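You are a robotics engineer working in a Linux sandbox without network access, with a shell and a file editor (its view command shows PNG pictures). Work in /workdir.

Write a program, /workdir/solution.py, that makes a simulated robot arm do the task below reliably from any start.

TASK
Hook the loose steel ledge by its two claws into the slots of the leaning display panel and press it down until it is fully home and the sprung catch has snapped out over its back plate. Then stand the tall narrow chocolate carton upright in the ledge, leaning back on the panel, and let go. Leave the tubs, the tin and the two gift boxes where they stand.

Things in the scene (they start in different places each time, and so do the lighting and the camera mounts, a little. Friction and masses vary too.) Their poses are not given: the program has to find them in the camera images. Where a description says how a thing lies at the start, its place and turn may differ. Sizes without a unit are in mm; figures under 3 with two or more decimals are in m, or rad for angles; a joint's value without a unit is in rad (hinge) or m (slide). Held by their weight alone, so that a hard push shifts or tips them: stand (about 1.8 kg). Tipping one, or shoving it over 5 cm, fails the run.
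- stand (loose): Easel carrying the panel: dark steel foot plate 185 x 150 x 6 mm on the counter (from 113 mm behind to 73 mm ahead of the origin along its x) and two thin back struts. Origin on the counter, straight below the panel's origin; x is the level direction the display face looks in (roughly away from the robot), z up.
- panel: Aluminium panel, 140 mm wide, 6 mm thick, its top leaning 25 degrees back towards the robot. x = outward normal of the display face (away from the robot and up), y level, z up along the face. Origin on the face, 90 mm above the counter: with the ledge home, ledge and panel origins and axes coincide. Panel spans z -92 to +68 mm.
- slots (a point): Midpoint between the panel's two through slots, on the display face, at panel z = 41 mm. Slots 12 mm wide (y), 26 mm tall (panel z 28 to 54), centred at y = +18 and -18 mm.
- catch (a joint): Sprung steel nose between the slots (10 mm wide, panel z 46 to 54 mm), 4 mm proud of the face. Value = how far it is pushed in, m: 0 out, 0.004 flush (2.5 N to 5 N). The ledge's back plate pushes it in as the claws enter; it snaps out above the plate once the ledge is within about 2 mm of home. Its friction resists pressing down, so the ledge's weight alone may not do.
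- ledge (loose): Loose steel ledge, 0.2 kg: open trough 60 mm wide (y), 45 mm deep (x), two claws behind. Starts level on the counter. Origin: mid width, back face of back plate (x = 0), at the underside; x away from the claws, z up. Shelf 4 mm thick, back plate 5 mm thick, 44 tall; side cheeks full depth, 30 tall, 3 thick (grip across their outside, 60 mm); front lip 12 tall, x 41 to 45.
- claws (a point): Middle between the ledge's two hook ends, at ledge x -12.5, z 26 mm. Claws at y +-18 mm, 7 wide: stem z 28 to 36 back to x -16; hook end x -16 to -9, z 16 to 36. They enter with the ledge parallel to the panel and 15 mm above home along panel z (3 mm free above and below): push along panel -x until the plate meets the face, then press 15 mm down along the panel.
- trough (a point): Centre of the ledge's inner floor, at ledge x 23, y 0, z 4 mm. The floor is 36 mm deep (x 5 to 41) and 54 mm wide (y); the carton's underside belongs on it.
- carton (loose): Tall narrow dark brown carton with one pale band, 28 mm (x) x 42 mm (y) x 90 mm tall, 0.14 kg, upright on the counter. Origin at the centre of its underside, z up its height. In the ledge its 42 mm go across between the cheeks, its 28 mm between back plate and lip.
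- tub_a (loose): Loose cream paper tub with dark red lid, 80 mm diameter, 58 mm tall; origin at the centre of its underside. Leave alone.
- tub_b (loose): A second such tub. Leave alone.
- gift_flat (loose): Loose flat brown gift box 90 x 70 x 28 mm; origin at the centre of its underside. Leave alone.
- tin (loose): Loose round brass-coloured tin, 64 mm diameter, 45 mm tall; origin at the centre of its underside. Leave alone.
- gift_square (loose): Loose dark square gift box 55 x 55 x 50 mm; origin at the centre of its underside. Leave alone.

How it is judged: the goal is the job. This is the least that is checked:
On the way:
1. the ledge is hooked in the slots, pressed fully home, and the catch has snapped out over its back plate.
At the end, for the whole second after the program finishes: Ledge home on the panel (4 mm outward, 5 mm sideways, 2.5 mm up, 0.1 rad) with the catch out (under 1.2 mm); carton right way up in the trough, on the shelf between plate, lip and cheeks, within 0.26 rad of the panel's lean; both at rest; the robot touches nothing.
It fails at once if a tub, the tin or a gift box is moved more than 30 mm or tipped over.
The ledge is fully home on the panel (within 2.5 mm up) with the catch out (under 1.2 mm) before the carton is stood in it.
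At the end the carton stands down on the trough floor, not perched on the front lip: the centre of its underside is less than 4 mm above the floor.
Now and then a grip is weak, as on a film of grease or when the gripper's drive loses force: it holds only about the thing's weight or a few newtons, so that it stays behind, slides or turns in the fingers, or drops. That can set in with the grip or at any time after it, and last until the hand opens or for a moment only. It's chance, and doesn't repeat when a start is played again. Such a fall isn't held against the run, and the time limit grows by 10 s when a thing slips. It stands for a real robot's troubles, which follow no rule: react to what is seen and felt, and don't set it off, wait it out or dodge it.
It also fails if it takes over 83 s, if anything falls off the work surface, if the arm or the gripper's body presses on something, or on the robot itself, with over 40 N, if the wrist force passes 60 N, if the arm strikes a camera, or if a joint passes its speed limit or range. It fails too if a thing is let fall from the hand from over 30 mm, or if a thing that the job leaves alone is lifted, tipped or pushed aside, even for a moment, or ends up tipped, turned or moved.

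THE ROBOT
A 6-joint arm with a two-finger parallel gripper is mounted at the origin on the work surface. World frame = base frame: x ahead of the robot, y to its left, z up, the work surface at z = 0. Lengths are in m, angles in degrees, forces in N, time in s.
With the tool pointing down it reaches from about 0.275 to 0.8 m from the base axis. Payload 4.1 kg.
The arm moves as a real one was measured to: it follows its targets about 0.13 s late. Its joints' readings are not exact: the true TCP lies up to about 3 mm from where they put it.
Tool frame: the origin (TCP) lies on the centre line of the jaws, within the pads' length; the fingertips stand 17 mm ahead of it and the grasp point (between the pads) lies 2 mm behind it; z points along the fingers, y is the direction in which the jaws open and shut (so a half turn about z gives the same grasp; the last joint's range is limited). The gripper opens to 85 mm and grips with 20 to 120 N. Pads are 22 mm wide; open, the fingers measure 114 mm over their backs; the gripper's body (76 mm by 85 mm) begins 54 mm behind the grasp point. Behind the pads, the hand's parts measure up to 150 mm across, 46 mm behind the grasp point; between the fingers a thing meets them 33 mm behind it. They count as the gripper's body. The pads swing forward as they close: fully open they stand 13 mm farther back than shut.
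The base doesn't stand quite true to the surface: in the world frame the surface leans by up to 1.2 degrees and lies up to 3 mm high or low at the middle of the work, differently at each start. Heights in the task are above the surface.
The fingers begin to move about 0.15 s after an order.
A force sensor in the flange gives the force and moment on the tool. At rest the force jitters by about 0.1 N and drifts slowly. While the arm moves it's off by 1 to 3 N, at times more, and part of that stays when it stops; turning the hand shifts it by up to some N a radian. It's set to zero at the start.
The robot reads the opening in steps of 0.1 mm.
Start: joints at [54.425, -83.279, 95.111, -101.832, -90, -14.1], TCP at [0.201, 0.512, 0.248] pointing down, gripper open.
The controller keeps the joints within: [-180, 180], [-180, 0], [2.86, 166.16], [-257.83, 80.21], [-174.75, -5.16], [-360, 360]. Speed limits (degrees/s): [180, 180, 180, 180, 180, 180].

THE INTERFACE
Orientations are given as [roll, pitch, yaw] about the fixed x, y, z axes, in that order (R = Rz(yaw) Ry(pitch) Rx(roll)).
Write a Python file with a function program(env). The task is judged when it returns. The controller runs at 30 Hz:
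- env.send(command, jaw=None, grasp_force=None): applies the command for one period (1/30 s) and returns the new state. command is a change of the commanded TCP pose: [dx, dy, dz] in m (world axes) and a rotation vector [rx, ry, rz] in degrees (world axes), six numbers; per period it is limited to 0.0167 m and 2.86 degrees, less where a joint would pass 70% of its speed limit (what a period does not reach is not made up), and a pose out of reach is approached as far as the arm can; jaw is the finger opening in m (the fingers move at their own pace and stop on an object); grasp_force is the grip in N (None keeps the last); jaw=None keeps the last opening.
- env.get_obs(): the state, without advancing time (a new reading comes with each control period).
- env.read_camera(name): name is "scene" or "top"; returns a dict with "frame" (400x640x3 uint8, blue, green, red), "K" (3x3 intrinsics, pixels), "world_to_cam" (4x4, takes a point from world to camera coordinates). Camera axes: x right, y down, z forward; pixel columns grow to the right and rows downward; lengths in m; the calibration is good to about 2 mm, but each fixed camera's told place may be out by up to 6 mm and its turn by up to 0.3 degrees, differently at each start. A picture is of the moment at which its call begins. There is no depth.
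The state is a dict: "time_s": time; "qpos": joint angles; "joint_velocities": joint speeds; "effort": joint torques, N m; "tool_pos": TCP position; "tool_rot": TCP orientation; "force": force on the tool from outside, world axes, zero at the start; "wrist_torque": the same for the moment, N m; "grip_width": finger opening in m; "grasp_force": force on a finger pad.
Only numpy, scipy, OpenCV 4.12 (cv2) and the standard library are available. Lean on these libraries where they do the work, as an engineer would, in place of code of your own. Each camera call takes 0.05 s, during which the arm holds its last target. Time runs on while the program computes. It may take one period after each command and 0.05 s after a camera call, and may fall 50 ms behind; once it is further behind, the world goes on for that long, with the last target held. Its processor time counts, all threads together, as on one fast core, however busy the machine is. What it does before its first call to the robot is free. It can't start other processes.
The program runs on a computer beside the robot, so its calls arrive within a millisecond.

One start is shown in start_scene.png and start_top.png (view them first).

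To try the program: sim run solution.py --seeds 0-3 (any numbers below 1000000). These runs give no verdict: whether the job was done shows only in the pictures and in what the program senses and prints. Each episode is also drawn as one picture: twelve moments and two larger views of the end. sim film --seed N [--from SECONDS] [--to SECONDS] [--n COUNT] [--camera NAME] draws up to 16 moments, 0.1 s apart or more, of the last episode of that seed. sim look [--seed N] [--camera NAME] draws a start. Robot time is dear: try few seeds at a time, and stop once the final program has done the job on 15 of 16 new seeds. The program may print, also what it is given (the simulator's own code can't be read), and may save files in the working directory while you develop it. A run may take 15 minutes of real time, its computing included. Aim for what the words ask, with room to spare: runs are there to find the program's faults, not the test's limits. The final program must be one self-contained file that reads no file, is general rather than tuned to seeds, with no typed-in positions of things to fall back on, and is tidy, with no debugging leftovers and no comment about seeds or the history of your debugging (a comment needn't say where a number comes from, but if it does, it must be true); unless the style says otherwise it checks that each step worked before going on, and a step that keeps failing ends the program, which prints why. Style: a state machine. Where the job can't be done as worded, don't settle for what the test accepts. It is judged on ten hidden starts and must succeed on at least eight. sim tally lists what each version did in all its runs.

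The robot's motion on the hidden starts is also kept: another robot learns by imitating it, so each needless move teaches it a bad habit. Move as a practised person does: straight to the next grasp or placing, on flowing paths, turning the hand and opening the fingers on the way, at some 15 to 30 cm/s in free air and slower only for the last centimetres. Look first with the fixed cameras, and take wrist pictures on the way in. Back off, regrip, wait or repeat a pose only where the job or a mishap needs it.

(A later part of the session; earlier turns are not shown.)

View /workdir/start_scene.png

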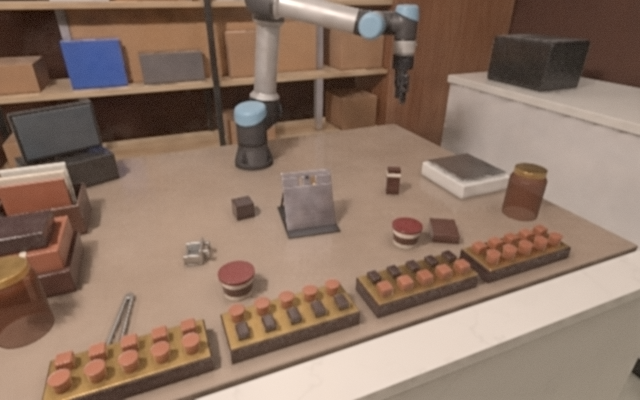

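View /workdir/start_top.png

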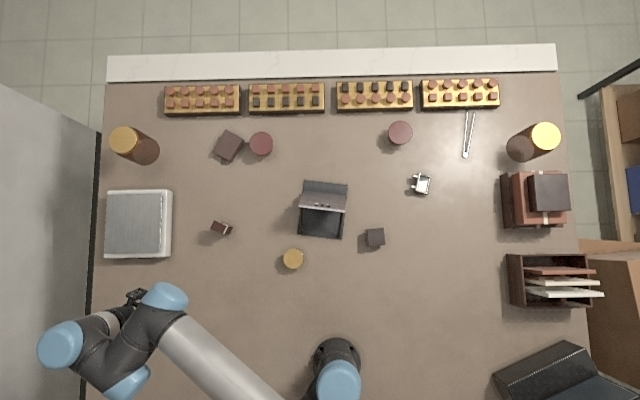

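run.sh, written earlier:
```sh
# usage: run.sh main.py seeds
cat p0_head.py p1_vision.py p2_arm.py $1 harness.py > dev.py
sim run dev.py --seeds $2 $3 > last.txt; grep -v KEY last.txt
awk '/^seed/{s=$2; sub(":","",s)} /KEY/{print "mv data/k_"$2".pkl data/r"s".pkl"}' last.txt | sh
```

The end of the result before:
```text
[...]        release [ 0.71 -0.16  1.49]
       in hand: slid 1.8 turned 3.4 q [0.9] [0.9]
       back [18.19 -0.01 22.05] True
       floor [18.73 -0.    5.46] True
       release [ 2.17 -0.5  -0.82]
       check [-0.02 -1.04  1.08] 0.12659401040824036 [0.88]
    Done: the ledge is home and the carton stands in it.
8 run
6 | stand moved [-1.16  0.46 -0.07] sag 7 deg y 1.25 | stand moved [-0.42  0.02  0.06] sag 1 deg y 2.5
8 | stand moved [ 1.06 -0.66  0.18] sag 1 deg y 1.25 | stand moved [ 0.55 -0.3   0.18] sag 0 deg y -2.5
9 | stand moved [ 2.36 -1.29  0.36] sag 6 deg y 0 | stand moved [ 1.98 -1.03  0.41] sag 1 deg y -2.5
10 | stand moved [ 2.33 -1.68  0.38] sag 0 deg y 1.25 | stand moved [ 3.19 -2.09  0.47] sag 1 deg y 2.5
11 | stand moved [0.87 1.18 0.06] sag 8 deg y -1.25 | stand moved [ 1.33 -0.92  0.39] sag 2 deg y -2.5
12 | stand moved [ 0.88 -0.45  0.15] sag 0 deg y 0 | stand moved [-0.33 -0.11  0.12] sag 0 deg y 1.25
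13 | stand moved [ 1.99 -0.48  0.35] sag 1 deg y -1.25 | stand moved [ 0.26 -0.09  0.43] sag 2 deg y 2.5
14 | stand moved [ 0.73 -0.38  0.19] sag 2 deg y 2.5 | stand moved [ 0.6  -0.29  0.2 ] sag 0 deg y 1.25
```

```bash
cd /workdir; cat p0_head.py p1_vision.py
```

```bash
cd /workdir; cat p2_arm.py
```

```bash
cd /workdir; cat p3_job.py
```

```bash
cd /workdir; cat run.sh faults.py harness.py keys.py t3.py t11.py t10.py tr.py; ls; cat last.txt | tail -250
```

```text
"""Hook the steel ledge into the display panel, then stand the carton in it.

Things are found by fitting rendered box models to the two fixed cameras. The last
millimetres of each fit-up are made by feel. `Job` is the state machine.
"""
import copy
from collections import Counter, namedtuple

import cv2
import numpy as np
from numpy.lib.stride_tricks import sliding_window_view
from scipy import ndimage
from scipy.spatial import KDTree
from scipy.spatial.transform import Rotation

cv2.setNumThreads(1)

MM = 1e-3
X, Y, Z = np.eye(3)
inv, norm = np.linalg.inv, np.linalg.norm


# ---------------------------------------------------------------- poses

def pose(position=(0, 0, 0), rotation=None):
    """4x4 pose from a position and a rotation matrix."""
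    result = np.eye(4)
    result[:3, 3] = position
    if rotation is not None:
        result[:3, :3] = rotation
    return result


def turn(axis, degrees):
    return Rotation.from_rotvec(np.asarray(axis, float) * degrees, degrees=True).as_matrix()


def shift(x=0.0, y=0.0, z=0.0):
    """Pure translation, given in mm."""
    return pose(np.array([x, y, z]) * MM)


def moved(frame, offset):
    """`frame` displaced by a world vector."""
    return pose(frame[:3, 3] + offset, frame[:3, :3])


def apply(frame, points):
    return np.asarray(points) @ frame[:3, :3].T + frame[:3, 3]


def rotation_between(a, b):
    """World rotation vector, in degrees, that takes pose a's turn to pose b's."""
    return Rotation.from_matrix(b[:3, :3] @ a[:3, :3].T).as_rotvec(degrees=True)


def unit(vector):
    return np.asarray(vector, float) / norm(vector)


def upright(up):
    """Smallest rotation that points a body's direction `up` at the ceiling."""
    return Rotation.align_vectors([Z], [up])[0].as_matrix()


# ---------------------------------------------------------------- shapes

Box = namedtuple("Box", "part frame low high corners")


def box(part, x, y, z, frame=np.eye(4)):
    """Box spanning the given ranges (mm) of `frame`. Boxes of one part share their colours."""
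    low, high = np.sort([x, y, z]).T * MM
    corners = np.array(np.meshgrid(x, y, z)).reshape(3, -1).T * MM
    return Box(part, frame, low, high, apply(frame, corners))


class Shape:
    def __init__(self, boxes):
        self.boxes = boxes
        self.parts = sorted({b.part for b in boxes})
        self.corners = np.vstack([b.corners for b in boxes])
        self.centre = (self.corners.min(0) + self.corners.max(0)) / 2


LEAN = 25.0
STAND_TO_PANEL = pose((0, 0, 90 * MM), turn(Y, -LEAN))
STAND_TO_STRUT = pose((-107 * MM, 0, 6 * MM), turn(Y, 38))
SIDES = (-1, 1)

STAND = Shape(
    [box("foot", (-113, 73), (-75, 75), (0, 6)),
     box("panel", (-6, 0), (-70, 70), (-92, 28), STAND_TO_PANEL),
     box("panel", (-6, 0), (-70, 70), (54, 68), STAND_TO_PANEL),
     box("panel", (-6, 0), (-12, 12), (28, 54), STAND_TO_PANEL),
     box("catch", (0, 4), (-5, 5), (46, 54), STAND_TO_PANEL)]
    + [box("panel", (-6, 0), (24 * s, 70 * s), (28, 54), STAND_TO_PANEL) for s in SIDES]
    + [box(f"slot{s}", (-6, -5.9), (12 * s, 24 * s), (28, 54), STAND_TO_PANEL) for s in SIDES]
    + [box("seam", (0, 0.1), (-70, 70), (z - 1, z + 1), STAND_TO_PANEL) for z in (28, 54, 67)]
    + [box("strut", (-3, 3), (59 * s, 65 * s), (0, 135), STAND_TO_STRUT) for s in SIDES])

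LEDGE = Shape(
    [box("shelf", (5, 41), (-27, 27), (0, 4)),
     box("plate", (0, 5), (-30, 30), (0, 44)),
     box("lip", (41, 45), (-27, 27), (0, 12))]
    + [box("cheek", (5, 45), (27 * s, 30 * s), (0, 30)) for s in SIDES]
    + [box("claw", (-9, 0), (14.5 * s, 21.5 * s), (28, 36)) for s in SIDES]
    + [box("claw", (-16, -9), (14.5 * s, 21.5 * s), (16, 36)) for s in SIDES])

CARTON = Shape(
    [box("card", (-14, 14), (-21, 21), (0, 90)),
     box("band", (-14.3, 14.3), (-21.3, 21.3), (64, 77))])

ROBOT_BASE = Shape([box("base", (-65, 65), (-65, 65), (0, 230))])


def hand_shape(opening):
    """The pads, their links and the palm in the tool frame, at an opening in m."""
    inner = opening / 2 / MM
    swing = np.arcsin((inner - 5.7) / 57.5)
    knuckle = np.array([inner + 7.5, -83.2 + 57.5 * np.cos(swing)])
    crank = np.array([30.6, -89.2]) + 31.7 * np.array([np.cos(0.63 - swing), np.sin(0.63 - swing)])
    heel = knuckle + (18, -8.5)

    def link(a, b, width, thickness, side):
        dy, dz = (np.asarray(b) - a) * (side, 1)
        frame = pose(np.array([0, a[0] * side, a[1]]) * MM, turn(X, np.degrees(np.arctan2(-dy, dz))))
        return box("links", (-width / 2, width / 2), (-thickness / 2, thickness / 2),
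                   (-4, np.hypot(dy, dz) + 4), frame)

    boxes = [box("links", (-16, 16), (-28, 28), (-100, -59.5)), box("links", (-23, 23), (-33, 33), (-110, -77.5))]
    for s in SIDES:
        boxes += [box("pad", (-11, 11), (inner * s, (inner + 6) * s), knuckle[1] + np.array([7, 41])),
                  box("links", (-6, 6), ((inner + 4) * s, (inner + 12) * s), knuckle[1] + np.array([0, 34])),
                  link((13.2, -83.2), knuckle, 22, 10, s), link(crank, heel, 22, 9, s),
                  link(knuckle, heel, 8, 9, s), link((30.6, -89.2), crank, 6, 11, s)]
    return Shape(boxes)


# One way of lying on the counter, in the thing's frame: the direction that is up, the direction to
# bring up next, and the grip for that (jaw axis, TCP in mm, width in mm).
Rest = namedtuple("Rest", "up then across point width")
# The first rest is the upright one; its grip may lean by any of `tilts` (degrees) towards the thing's x.
# `symmetry` counts the alike turns about z; `contrast` is how well its colour stands out at the least.
Thing = namedtuple("Thing", "name shape rests tilts symmetry contrast grip_force")

STEEL_LEDGE = Thing("ledge", LEDGE, tilts=(12, 4, 22, 32), symmetry=1, contrast=0.04, grip_force=70, rests=[
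    Rest(Z, Z, Y, (23, 0, 23.5), 60),
    Rest(-X, Z, Y, (21, 0, 22), 60),
    Rest(X, Z, Y, (23, 0, 21), 60),
    Rest(unit(X + Z), Z, Y, (23, 0, 21), 60),
    Rest(unit((-0.33, 0, -0.94)), -X, Y, (20, 0, 14), 60),
    Rest(Y, X, Z, (31, 22, 15), 30),
    Rest(-Y, X, Z, (31, -22, 15), 30)])

CHOCOLATE_CARTON = Thing("carton", CARTON, tilts=(0, 15, -15, 30, -30), symmetry=2, contrast=0.015, grip_force=40, rests=[
    Rest(Z, Z, Y, (0, 0, 72), 42),
    Rest(X, Z, Y, (9, 0, 64), 42),
    Rest(Y, Z, X, (0, 6, 64), 28),
    Rest(-Z, X, Y, (9, 0, 22), 42)])


# ---------------------------------------------------------------- vision

BLUR = {"scene": 1.0, "top": 0.6}   # softness of each camera's picture, px
SURFACE_SLACK = 3.5 * MM             # standard error of the counter's height
CLUTTER_HEIGHT = 58 * MM             # the tubs are the tallest of the things to leave alone
CHROMA_GAIN = 2.5
RIDGE = 0.03                         # keeps the colours of barely seen faces in bounds


class View:
    """One camera picture with its projection matrix, which is in doubt by `doubt` pixels."""

    def __init__(self, name, frame, matrix, doubt=1.3):
        self.name, self.frame, self.matrix, self.doubt = name, frame, matrix, doubt
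        rows, cols = np.indices(frame.shape[:2])[:, ::4, ::4]
        over_counter = in_reach(self.on_level(np.stack([cols, rows], -1), 0.0))
        self.counter_colour = np.median(frame[::4, ::4][over_counter], axis=0)
        # One channel along the counter's colour and two across it, which shadows leave alone.
        basis = np.linalg.svd(self.counter_colour[None])[2] * [[1], [CHROMA_GAIN], [CHROMA_GAIN]]
        self.image = cv2.transform(frame.astype(np.float32), basis)

    @property
    def to_ray(self):
        return inv(self.matrix[:, :3])

    @property
    def eye(self):
        return -self.to_ray @ self.matrix[:, 3]

    def corrected(self, slack, doubt):
        """The same picture with its projection moved by `slack` pixels."""
        view = copy.copy(self)
        view.matrix, view.doubt = np.c_[np.eye(3, 2), [*slack, 1]] @ self.matrix, doubt
        return view

    def halved(self):
        frame = cv2.resize(self.frame, None, fx=0.5, fy=0.5, interpolation=cv2.INTER_AREA)
        return View(self.name, frame, [[0.5, 0, -0.25], [0, 0.5, -0.25], [0, 0, 1]] @ self.matrix)

    def project(self, points):
        pixels = np.asarray(points) @ self.matrix[:, :3].T + self.matrix[:, 3]
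        return pixels[..., :2] / pixels[..., 2:]

    def flow(self, point):
        """Pixels moved per metre along each world axis (2x3)."""
        return (self.project(point + np.eye(3) * MM) - self.project(point)).T / MM

    def on_level(self, pixels, height):
        """World points at `height` seen in the given pixels."""
        rays = np.asarray(pixels) @ self.to_ray[:, :2].T + self.to_ray[:, 2]
        return self.eye + rays * (height - self.eye[2]) / rays[..., 2:]

    def covers(self, body, point):
        """Whether a world point appears within the outline of a body."""
        shape, place = body
        hull = cv2.convexHull(self.project(apply(place, shape.corners)).astype(np.float32))
        return cv2.pointPolygonTest(hull, self.project(point).tolist(), True) > -2


def in_reach(points):
    radius = np.hypot(points[..., 0], points[..., 1])
    return (radius > 0.24) & (radius < 0.79) & (points[..., 0] > 0.15) & (abs(points[..., 1]) < 0.52)


def edges_of(image):
    """High-pass filter: keeps outlines, drops smooth shading."""
    return image - cv2.GaussianBlur(image, (13, 13), 2.2).reshape(image.shape)


class Window:
    """A rectangle of a view in which shapes are drawn by casting rays."""

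    def __init__(self, view, points, margin=4, rays=3):
        self.view, self.rays = view, rays
        pixels = view.project(points)
        self.corner = np.floor(pixels.min(0)).astype(int) - margin
        self.size = np.ceil(pixels.max(0)).astype(int) + margin + 1 - self.corner
        v, u = np.indices(self.size[::-1] * rays, dtype=np.float32)
        self.cell = (v // rays * self.size[0] + u // rays).astype(np.intp)
        # A sheared grid of rays resolves upright and level edges more finely.
        self.u = (u + (v % rays + 0.5) / rays) / rays - 0.5
        self.v = (v + (u % rays + 0.5) / rays) / rays - 0.5

    def observed(self, border=0):
        size = tuple(int(n) for n in self.size + 2 * border)
        offset = np.c_[np.eye(2), border - self.corner]
        return edges_of(cv2.warpAffine(self.view.image, offset, size, borderMode=cv2.BORDER_REPLICATE))

    def labels(self, bodies, slack=(0, 0)):
        """Face seen by each ray (0 for none), and the number of the first face of each body."""
        origin = self.corner - np.asarray(slack)
        to_ray = self.view.to_ray @ np.c_[np.eye(3, 2), [*origin, 1]]
        camera = self.view.eye
        depth = np.full(self.u.shape, np.inf, np.float32)
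        labels = np.zeros(self.u.shape, np.intp)
        first = [1]
        for shape, place in bodies:
            pixels = (self.view.project(apply(place, shape.corners)) - origin + 0.5).reshape(-1, 8, 2)
            starts = np.maximum(pixels.min(1) * self.rays - 1, 0).astype(int)
            stops = np.maximum(pixels.max(1) * self.rays + 2, 0).astype(int)
            for item, start, stop in zip(shape.boxes, starts, stops):
                area = np.s_[start[1]:stop[1], start[0]:stop[0]]
                frame = place @ item.frame
                eye = frame[:3, :3].T @ (camera - frame[:3, 3])
                m = (frame[:3, :3].T @ to_ray).astype(np.float32)[..., None, None]
                direction = m[:, 0] * self.u[area] + m[:, 1] * self.v[area] + m[:, 2]
                walls = (np.array([item.low, item.high]) - eye).astype(np.float32)
                with np.errstate(divide="ignore"):
                    a, b = walls[..., None, None] / direction
                near = np.minimum(a, b)
                entry = near.max(0)
                hit = (entry < np.maximum(a, b).min(0)) & (entry < depth[area])
                face = first[-1] + 3 * shape.parts.index(item.part)
                np.copyto(depth[area], entry, where=hit)
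                np.copyto(labels[area], face + (near[1] == entry) + 2 * (near[2] > near[:2].max(0)), where=hit)
            first.append(first[-1] + 3 * len(shape.parts))
        return labels, first

    def layers(self, labels, faces):
        """Filtered share of each pixel that each face covers (rows x columns x faces)."""
        width, height = self.size
        counts = np.bincount((self.cell * faces + labels).ravel(), minlength=width * height * faces)
        return self.soften(counts.reshape(height, width, faces)[..., 1:].astype(np.float32) / self.rays ** 2)

    def paint(self, labels, colours):
        """Filtered picture of the faces in the given colours."""
        fine = np.vstack([np.zeros(3), colours]).astype(np.float32).take(labels, axis=0)
        return self.soften(cv2.resize(fine, tuple(self.size), interpolation=cv2.INTER_AREA))

    def soften(self, image):
        return edges_of(cv2.GaussianBlur(image, (7, 7), BLUR[self.view.name]))


def shifted_pictures(window, border):
    """The window's picture at every whole-pixel shift up to `border`, one column per channel."""
    shifted = sliding_window_view(window.observed(border), window.size[::-1], axis=(0, 1))
    return np.ascontiguousarray(shifted.reshape(-1, window.size.prod()).T)


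def match_shifts(window, bodies, pictures):
    """Strength of the edges that the bodies explain in each shifted picture."""
    labels, first = window.labels(bodies)
    layers = window.layers(labels, first[-1]).reshape(-1, first[-1] - 1)
    moments = layers.T @ pictures
    colours = np.linalg.solve(layers.T @ layers + 10 * RIDGE * np.eye(len(moments)), moments)
    side = int(np.sqrt(pictures.shape[1] // 3))
    return np.sqrt(abs((colours * moments).sum(0).reshape(side, side, 3).sum(2)))


def align(view, bodies, border=5):
    """Whole-pixel shift of the bodies that best matches the view; small shifts are preferred."""
    shape, place = bodies[0]
    window = Window(view, apply(place, shape.corners), rays=2)
    gain = match_shifts(window, bodies, shifted_pictures(window, border))
    shifts = np.mgrid[-border:border + 1, -border:border + 1][::-1].reshape(2, -1).T
    return shifts[np.argmax(gain.ravel() * (1 - 0.005 * (shifts ** 2).sum(1)))].astype(float)


def search(views, shape, near, turns, level=0.0, reach=7):
    """Poses of a shape resting about `near`, one for each of the `turns`, the best match first."""
    places = [pose(near - r @ shape.centre, r) for r in turns]
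    for place in places:
        place[2, 3] += level - apply(place, shape.corners)[:, 2].min()
    outline = np.vstack([apply(p, shape.corners) for p in places])
    steps = np.mgrid[-reach:reach + 1, -reach:reach + 1].reshape(2, -1).T / abs(views[0].flow(near)).max()
    scores = np.zeros((len(places), len(steps)))
    for view in views:
        window = Window(view, outline, margin=2, rays=2)
        border = reach + (3 if view.name == "scene" else 0)
        pictures = shifted_pictures(window, border)
        samples = (steps @ view.flow(near)[:, :2].T + border).T[::-1]
        for score, place in zip(scores, places):
            gain = match_shifts(window, [(shape, place)], pictures)
            if view.name == "scene":
                gain = ndimage.maximum_filter(gain, (7, 5))
            score += ndimage.map_coordinates(gain, samples, order=1, mode="nearest")
    return [moved(places[i], [*steps[scores[i].argmax()], 0]) for i in np.argsort(-scores.max(1))]


Fit = namedtuple("Fit", "place slack quality")


def refine(views, shape, place, spread, axes=(10 * Z,), others=(), leap=5, rounds=8, rays=3):
    """Fit a shape's pose to the views by robust Gauss-Newton steps, with free face colours.

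    The columns of `spread` are the standard errors of the given position, and `axes` those of its
    turn (rotation vectors in degrees, about which alone it may turn). `others` are bodies that stay put. Each view's
    calibration error (its slack, px) is estimated too. The scene view may start `leap` px off.
    """
    start = apply(place, shape.centre)
    windows = [Window(v, apply(place, shape.corners), margin=3 + leap, rays=rays) for v in views]
    pictures = [w.observed().reshape(-1, 3) for w in windows]
    weights = [np.ones(len(p), np.float32) for p in pictures]
    offsets = np.array([align(v, [(shape, place)], leap) if v.name == "scene" else np.zeros(2) for v in views])
    own = 3 + len(axes)
    axes = np.reshape(axes, (-1, 3))
    leeway = norm(axes, axis=1)
    axes, angles = axes / leeway[:, None], np.zeros(len(axes))
    prior = np.diag(np.r_[1, 1, 1, leeway, np.repeat([v.doubt for v in views], 2)] ** -2.0)
    prior[:3, :3] = inv(spread @ spread.T)
    nudge = np.degrees(2.5 * MM / norm(shape.corners - shape.centre, axis=1).max())

    def turned(rotation_vector):
        rotation = turn(rotation_vector, 1) @ place[:3, :3]
        return pose(apply(place, shape.centre) - rotation @ shape.centre, rotation)

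    for _ in range(rounds):
        centre = apply(place, shape.centre)
        normal, gradient = prior.copy(), -prior @ np.r_[centre - start, angles, offsets.ravel()]
        quality, nudge = [], -nudge
        for i, (window, picture, weight) in enumerate(zip(windows, pictures, weights)):
            labels, first = window.labels([(shape, place), *others], offsets[i])
            layers = window.layers(labels, first[-1]).reshape(len(picture), -1)
            weighted = layers.T * weight
            colours = np.linalg.solve(weighted @ layers + RIDGE * np.eye(len(weighted)), weighted @ picture)
            drawn = layers @ colours
            misfit = picture - drawn
            error = (misfit ** 2).sum(1)
            close = abs(layers[:, :first[1] - 1]).sum(1) > 0.1
            if close.sum() < 10 or not picture[close].any():
                quality.append(0.0)
                continue
            noise = np.median(error[close]) + 10
            weight[:] = 1 / (1 + error / (4 * noise))
            quality.append(1 - error[close].sum() / (picture[close] ** 2).sum())

            def change(other_place):
                other_labels, _ = window.labels([(shape, other_place), *others], offsets[i])
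                return window.paint(other_labels, colours).ravel() - drawn.ravel()

            flow = window.view.flow(centre)
            if others:
                slides = [change(moved(place, step)) / 0.4 for step in 0.4 * np.linalg.pinv(flow).T]
            else:
                image = drawn.reshape(*window.size[::-1], 3)
                slides = [-cv2.Sobel(image, -1, *d, ksize=1, scale=0.65).ravel() for d in ((1, 0), (0, 1))]
            spins = [change(turned(axis * nudge)) / nudge for axis in axes]
            chain = np.zeros((2 + len(axes), len(prior)))
            chain[:2, :3] = flow
            chain[:2, own + 2 * i:own + 2 * i + 2] = np.eye(2)
            chain[2:, 3:own] = np.eye(len(axes))
            jacobian = np.array(slides + spins)
            trusted = jacobian * np.repeat(weight, 3) / (0.5 * noise)
            normal += chain.T @ (trusted @ jacobian.T) @ chain
            gradient += chain.T @ (trusted @ misfit.ravel())
        step = np.linalg.solve(normal, gradient)
        place = moved(turned(step[3:own] @ axes), step[:3])
        angles += step[3:own]
        offsets += step[own:].reshape(-1, 2)
        if abs(step[:3]).max() < 0.15 * MM and abs(step[3:own]).max(initial=0) < 0.05 * abs(nudge):
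            break
    return Fit(place, offsets, np.array(quality))


ON_COUNTER = np.diag([20 * MM, 20 * MM, SURFACE_SLACK])


def cues(view):
    """Pictures of how much greyer, redder and darker than the counter each pixel is."""
    ratio = cv2.log((view.frame + np.float32(8)) / np.float32(view.counter_colour + 8))
    blue, green, red = cv2.split(cv2.GaussianBlur(ratio, (5, 5), 0.8))
    grey = (blue + green) / 2 - red
    grey[cv2.dilate(blue - red, np.ones((13, 13))) > 0.32] = 0   # the arm's blue caps
    return np.clip(grey, -0.03, 0.2), np.clip(red - green, 0, 0.2), np.clip(-green, 0, 1.0)


def spots(view, cue, size, height):
    """World points at `height` under a cue picture's blobs of radius `size` px, strongest first."""
    response = cv2.GaussianBlur(cue, (0, 0), size / 1.5) - cv2.blur(cue, (4 * size + 1,) * 2)
    rows, cols = np.nonzero((response == cv2.dilate(response, np.ones((11, 11)))) & (response > 0.004))
    points = view.on_level(np.c_[cols, rows], height)[np.argsort(-response[rows, cols])]
    return list(points[in_reach(points)])


def own_colour(top, thing):
    """Picture of how much each pixel has the thing's colour."""
    grey, red, dark = cues(top)
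    if thing is STEEL_LEDGE:
        return grey
    disc = cv2.getStructuringElement(cv2.MORPH_ELLIPSE, (17, 17))
    return cv2.morphologyEx(red * dark, cv2.MORPH_TOPHAT, disc)


def colour_contrast(top, colour, shape, place):
    """How much more of a colour there is within a shape's outline than around it."""
    window = Window(top, apply(place, shape.corners), margin=5, rays=1)
    inside = window.labels([(shape, place)])[0] > 0
    values = cv2.warpAffine(colour, np.c_[np.eye(2), -window.corner], tuple(window.size))
    return values[inside].mean() - np.median(values[~inside])


def changed_spots(top, earlier):
    """Places where outlines have appeared or gone since an earlier picture."""
    change = norm(edges_of(top.frame.astype(np.float32) - earlier.frame), axis=2)
    return spots(top, np.clip(change / 100 - 0.08, 0, 0.2), 10, 0.02)


def yaws(start, stop, step, rest=np.eye(3)):
    return [turn(Z, a) @ rest for a in np.arange(start, stop, step)]


def find_stand(top, scene):
    for near in spots(top, cues(top)[0], 22, 0.03)[:3]:
        guess = search([top.halved()], STAND, near, yaws(-42, 43, 6))[0]
        guess = refine([top], STAND, guess, ON_COUNTER, rounds=3, rays=2).place
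        fit = refine([top, scene], STAND, guess, ON_COUNTER, (0.3 * X, 0.3 * Y, 5 * Z), rays=2)
        if fit.quality.mean() > 0.45:
            return fit
    return None


def fit_on_counter(top, scene, shape, guess, stand, rounds=8):
    """Refine a pose in both views, or from above alone if the scene camera cannot see the shape."""
    centre = apply(guess, shape.centre)
    if not (scene.covers((STAND, stand), centre) and centre[0] < stand[0, 3]):
        fit = refine([top, scene], shape, guess, ON_COUNTER, rounds=rounds)
        if fit.quality[1] > 0.3 or fit.quality[0] < 0.35:
            return fit
    return refine([top], shape, guess, ON_COUNTER, rounds=rounds)


def find_thing(top, scene, thing, rests, stand, hints=()):
    """Fit of a thing lying in one of its `rests`, at a hinted point or a spot of its colour; or None."""
    colour = own_colour(top, thing)
    coloured = spots(top, colour, *((8, 0.02) if thing is STEEL_LEDGE else (5, 0.055)))

    def merit(fit):
        likeness = colour_contrast(top, colour, thing.shape, fit.place) / thing.contrast
        return fit.quality.mean() * min(likeness, 1)

    best, best_merit = None, 0.35
    for near in [*hints, *[p for p in coloured if not top.covers((STAND, stand), p)][:4]]:
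        rough = []
        for rest in rests:
            turns = yaws(0, 360 / (thing.symmetry if abs(rest.up[2]) == 1 else 1), 12, upright(rest.up))
            guesses = search([top], thing.shape, near, turns, stand[2, 3])[:6 if len(rests) == 1 else 3]
            rough += [refine([top], thing.shape, g, ON_COUNTER, leap=2, rounds=3) for g in guesses]
        for guess in sorted(rough, key=merit, reverse=True)[:2 + len(rests)]:
            fit = fit_on_counter(top, scene, thing.shape, guess.place, stand)
            if merit(fit) > best_merit:
                best, best_merit = fit, merit(fit)
        if best_merit > 0.52:
            break
    return best


def free_spot(top, level):
    """The point of the counter, at an easy reach, that is farthest from everything on it."""
    outlines = cv2.Canny(cv2.GaussianBlur(top.frame, (3, 3), 0), 40, 80)
    room = cv2.distanceTransform(255 - outlines, cv2.DIST_L2, 3)
    points = top.on_level(np.moveaxis(np.indices(room.shape)[::-1], 0, -1), level)
    usable = in_reach(points) & (abs(np.hypot(points[..., 0], points[..., 1]) - 0.53) < 0.06)
    return points[usable][room[usable].argmax()]


def clutter_points(top, level, known):
    """Level positions of whatever is on the counter, apart from the `known` bodies."""
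    _, red, dark = cues(top)
    mask = np.uint8((red > 0.05) | (dark > 0.45))
    for shape, place in known:
        hull = cv2.convexHull(np.int32(top.project(apply(place, shape.corners)).round()))
        cv2.fillConvexPoly(mask, hull, 0)
        cv2.polylines(mask, [hull], True, 0, thickness=7)
    mask = cv2.morphologyEx(mask, cv2.MORPH_OPEN, np.ones((5, 5)))
    rims = mask - cv2.erode(mask, np.ones((3, 3)))
    return top.on_level(np.argwhere(rims)[:, ::-1], level + CLUTTER_HEIGHT)[:, :2]


def clearance(tool, opening, stand, clutter):
    """Least distance from the open hand to the panel, the stand's struts and the clutter."""
    grid = np.array(np.meshgrid([0, 0.5, 1], [0, 1], np.linspace(0, 1, 7))).reshape(3, -1).T
    parts = [*hand_shape(opening).boxes, box("body", (-38, 38), (-42, 42), (-220, -85))]
    points = np.vstack([apply(tool @ b.frame, b.low + (b.high - b.low) * grid) for b in parts])
    above = np.maximum(points[:, 2] - stand[2, 3] - CLUTTER_HEIGHT, 0)
    gaps = [np.hypot(clutter.query(points[:, :2])[0], above).min()]
    for b in STAND.boxes:
        if b.part in ("panel", "strut"):
            local = apply(inv(stand @ b.frame), points)
            gaps.append(norm(local - np.clip(local, b.low, b.high), axis=1).min())
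    return min(gaps)
```

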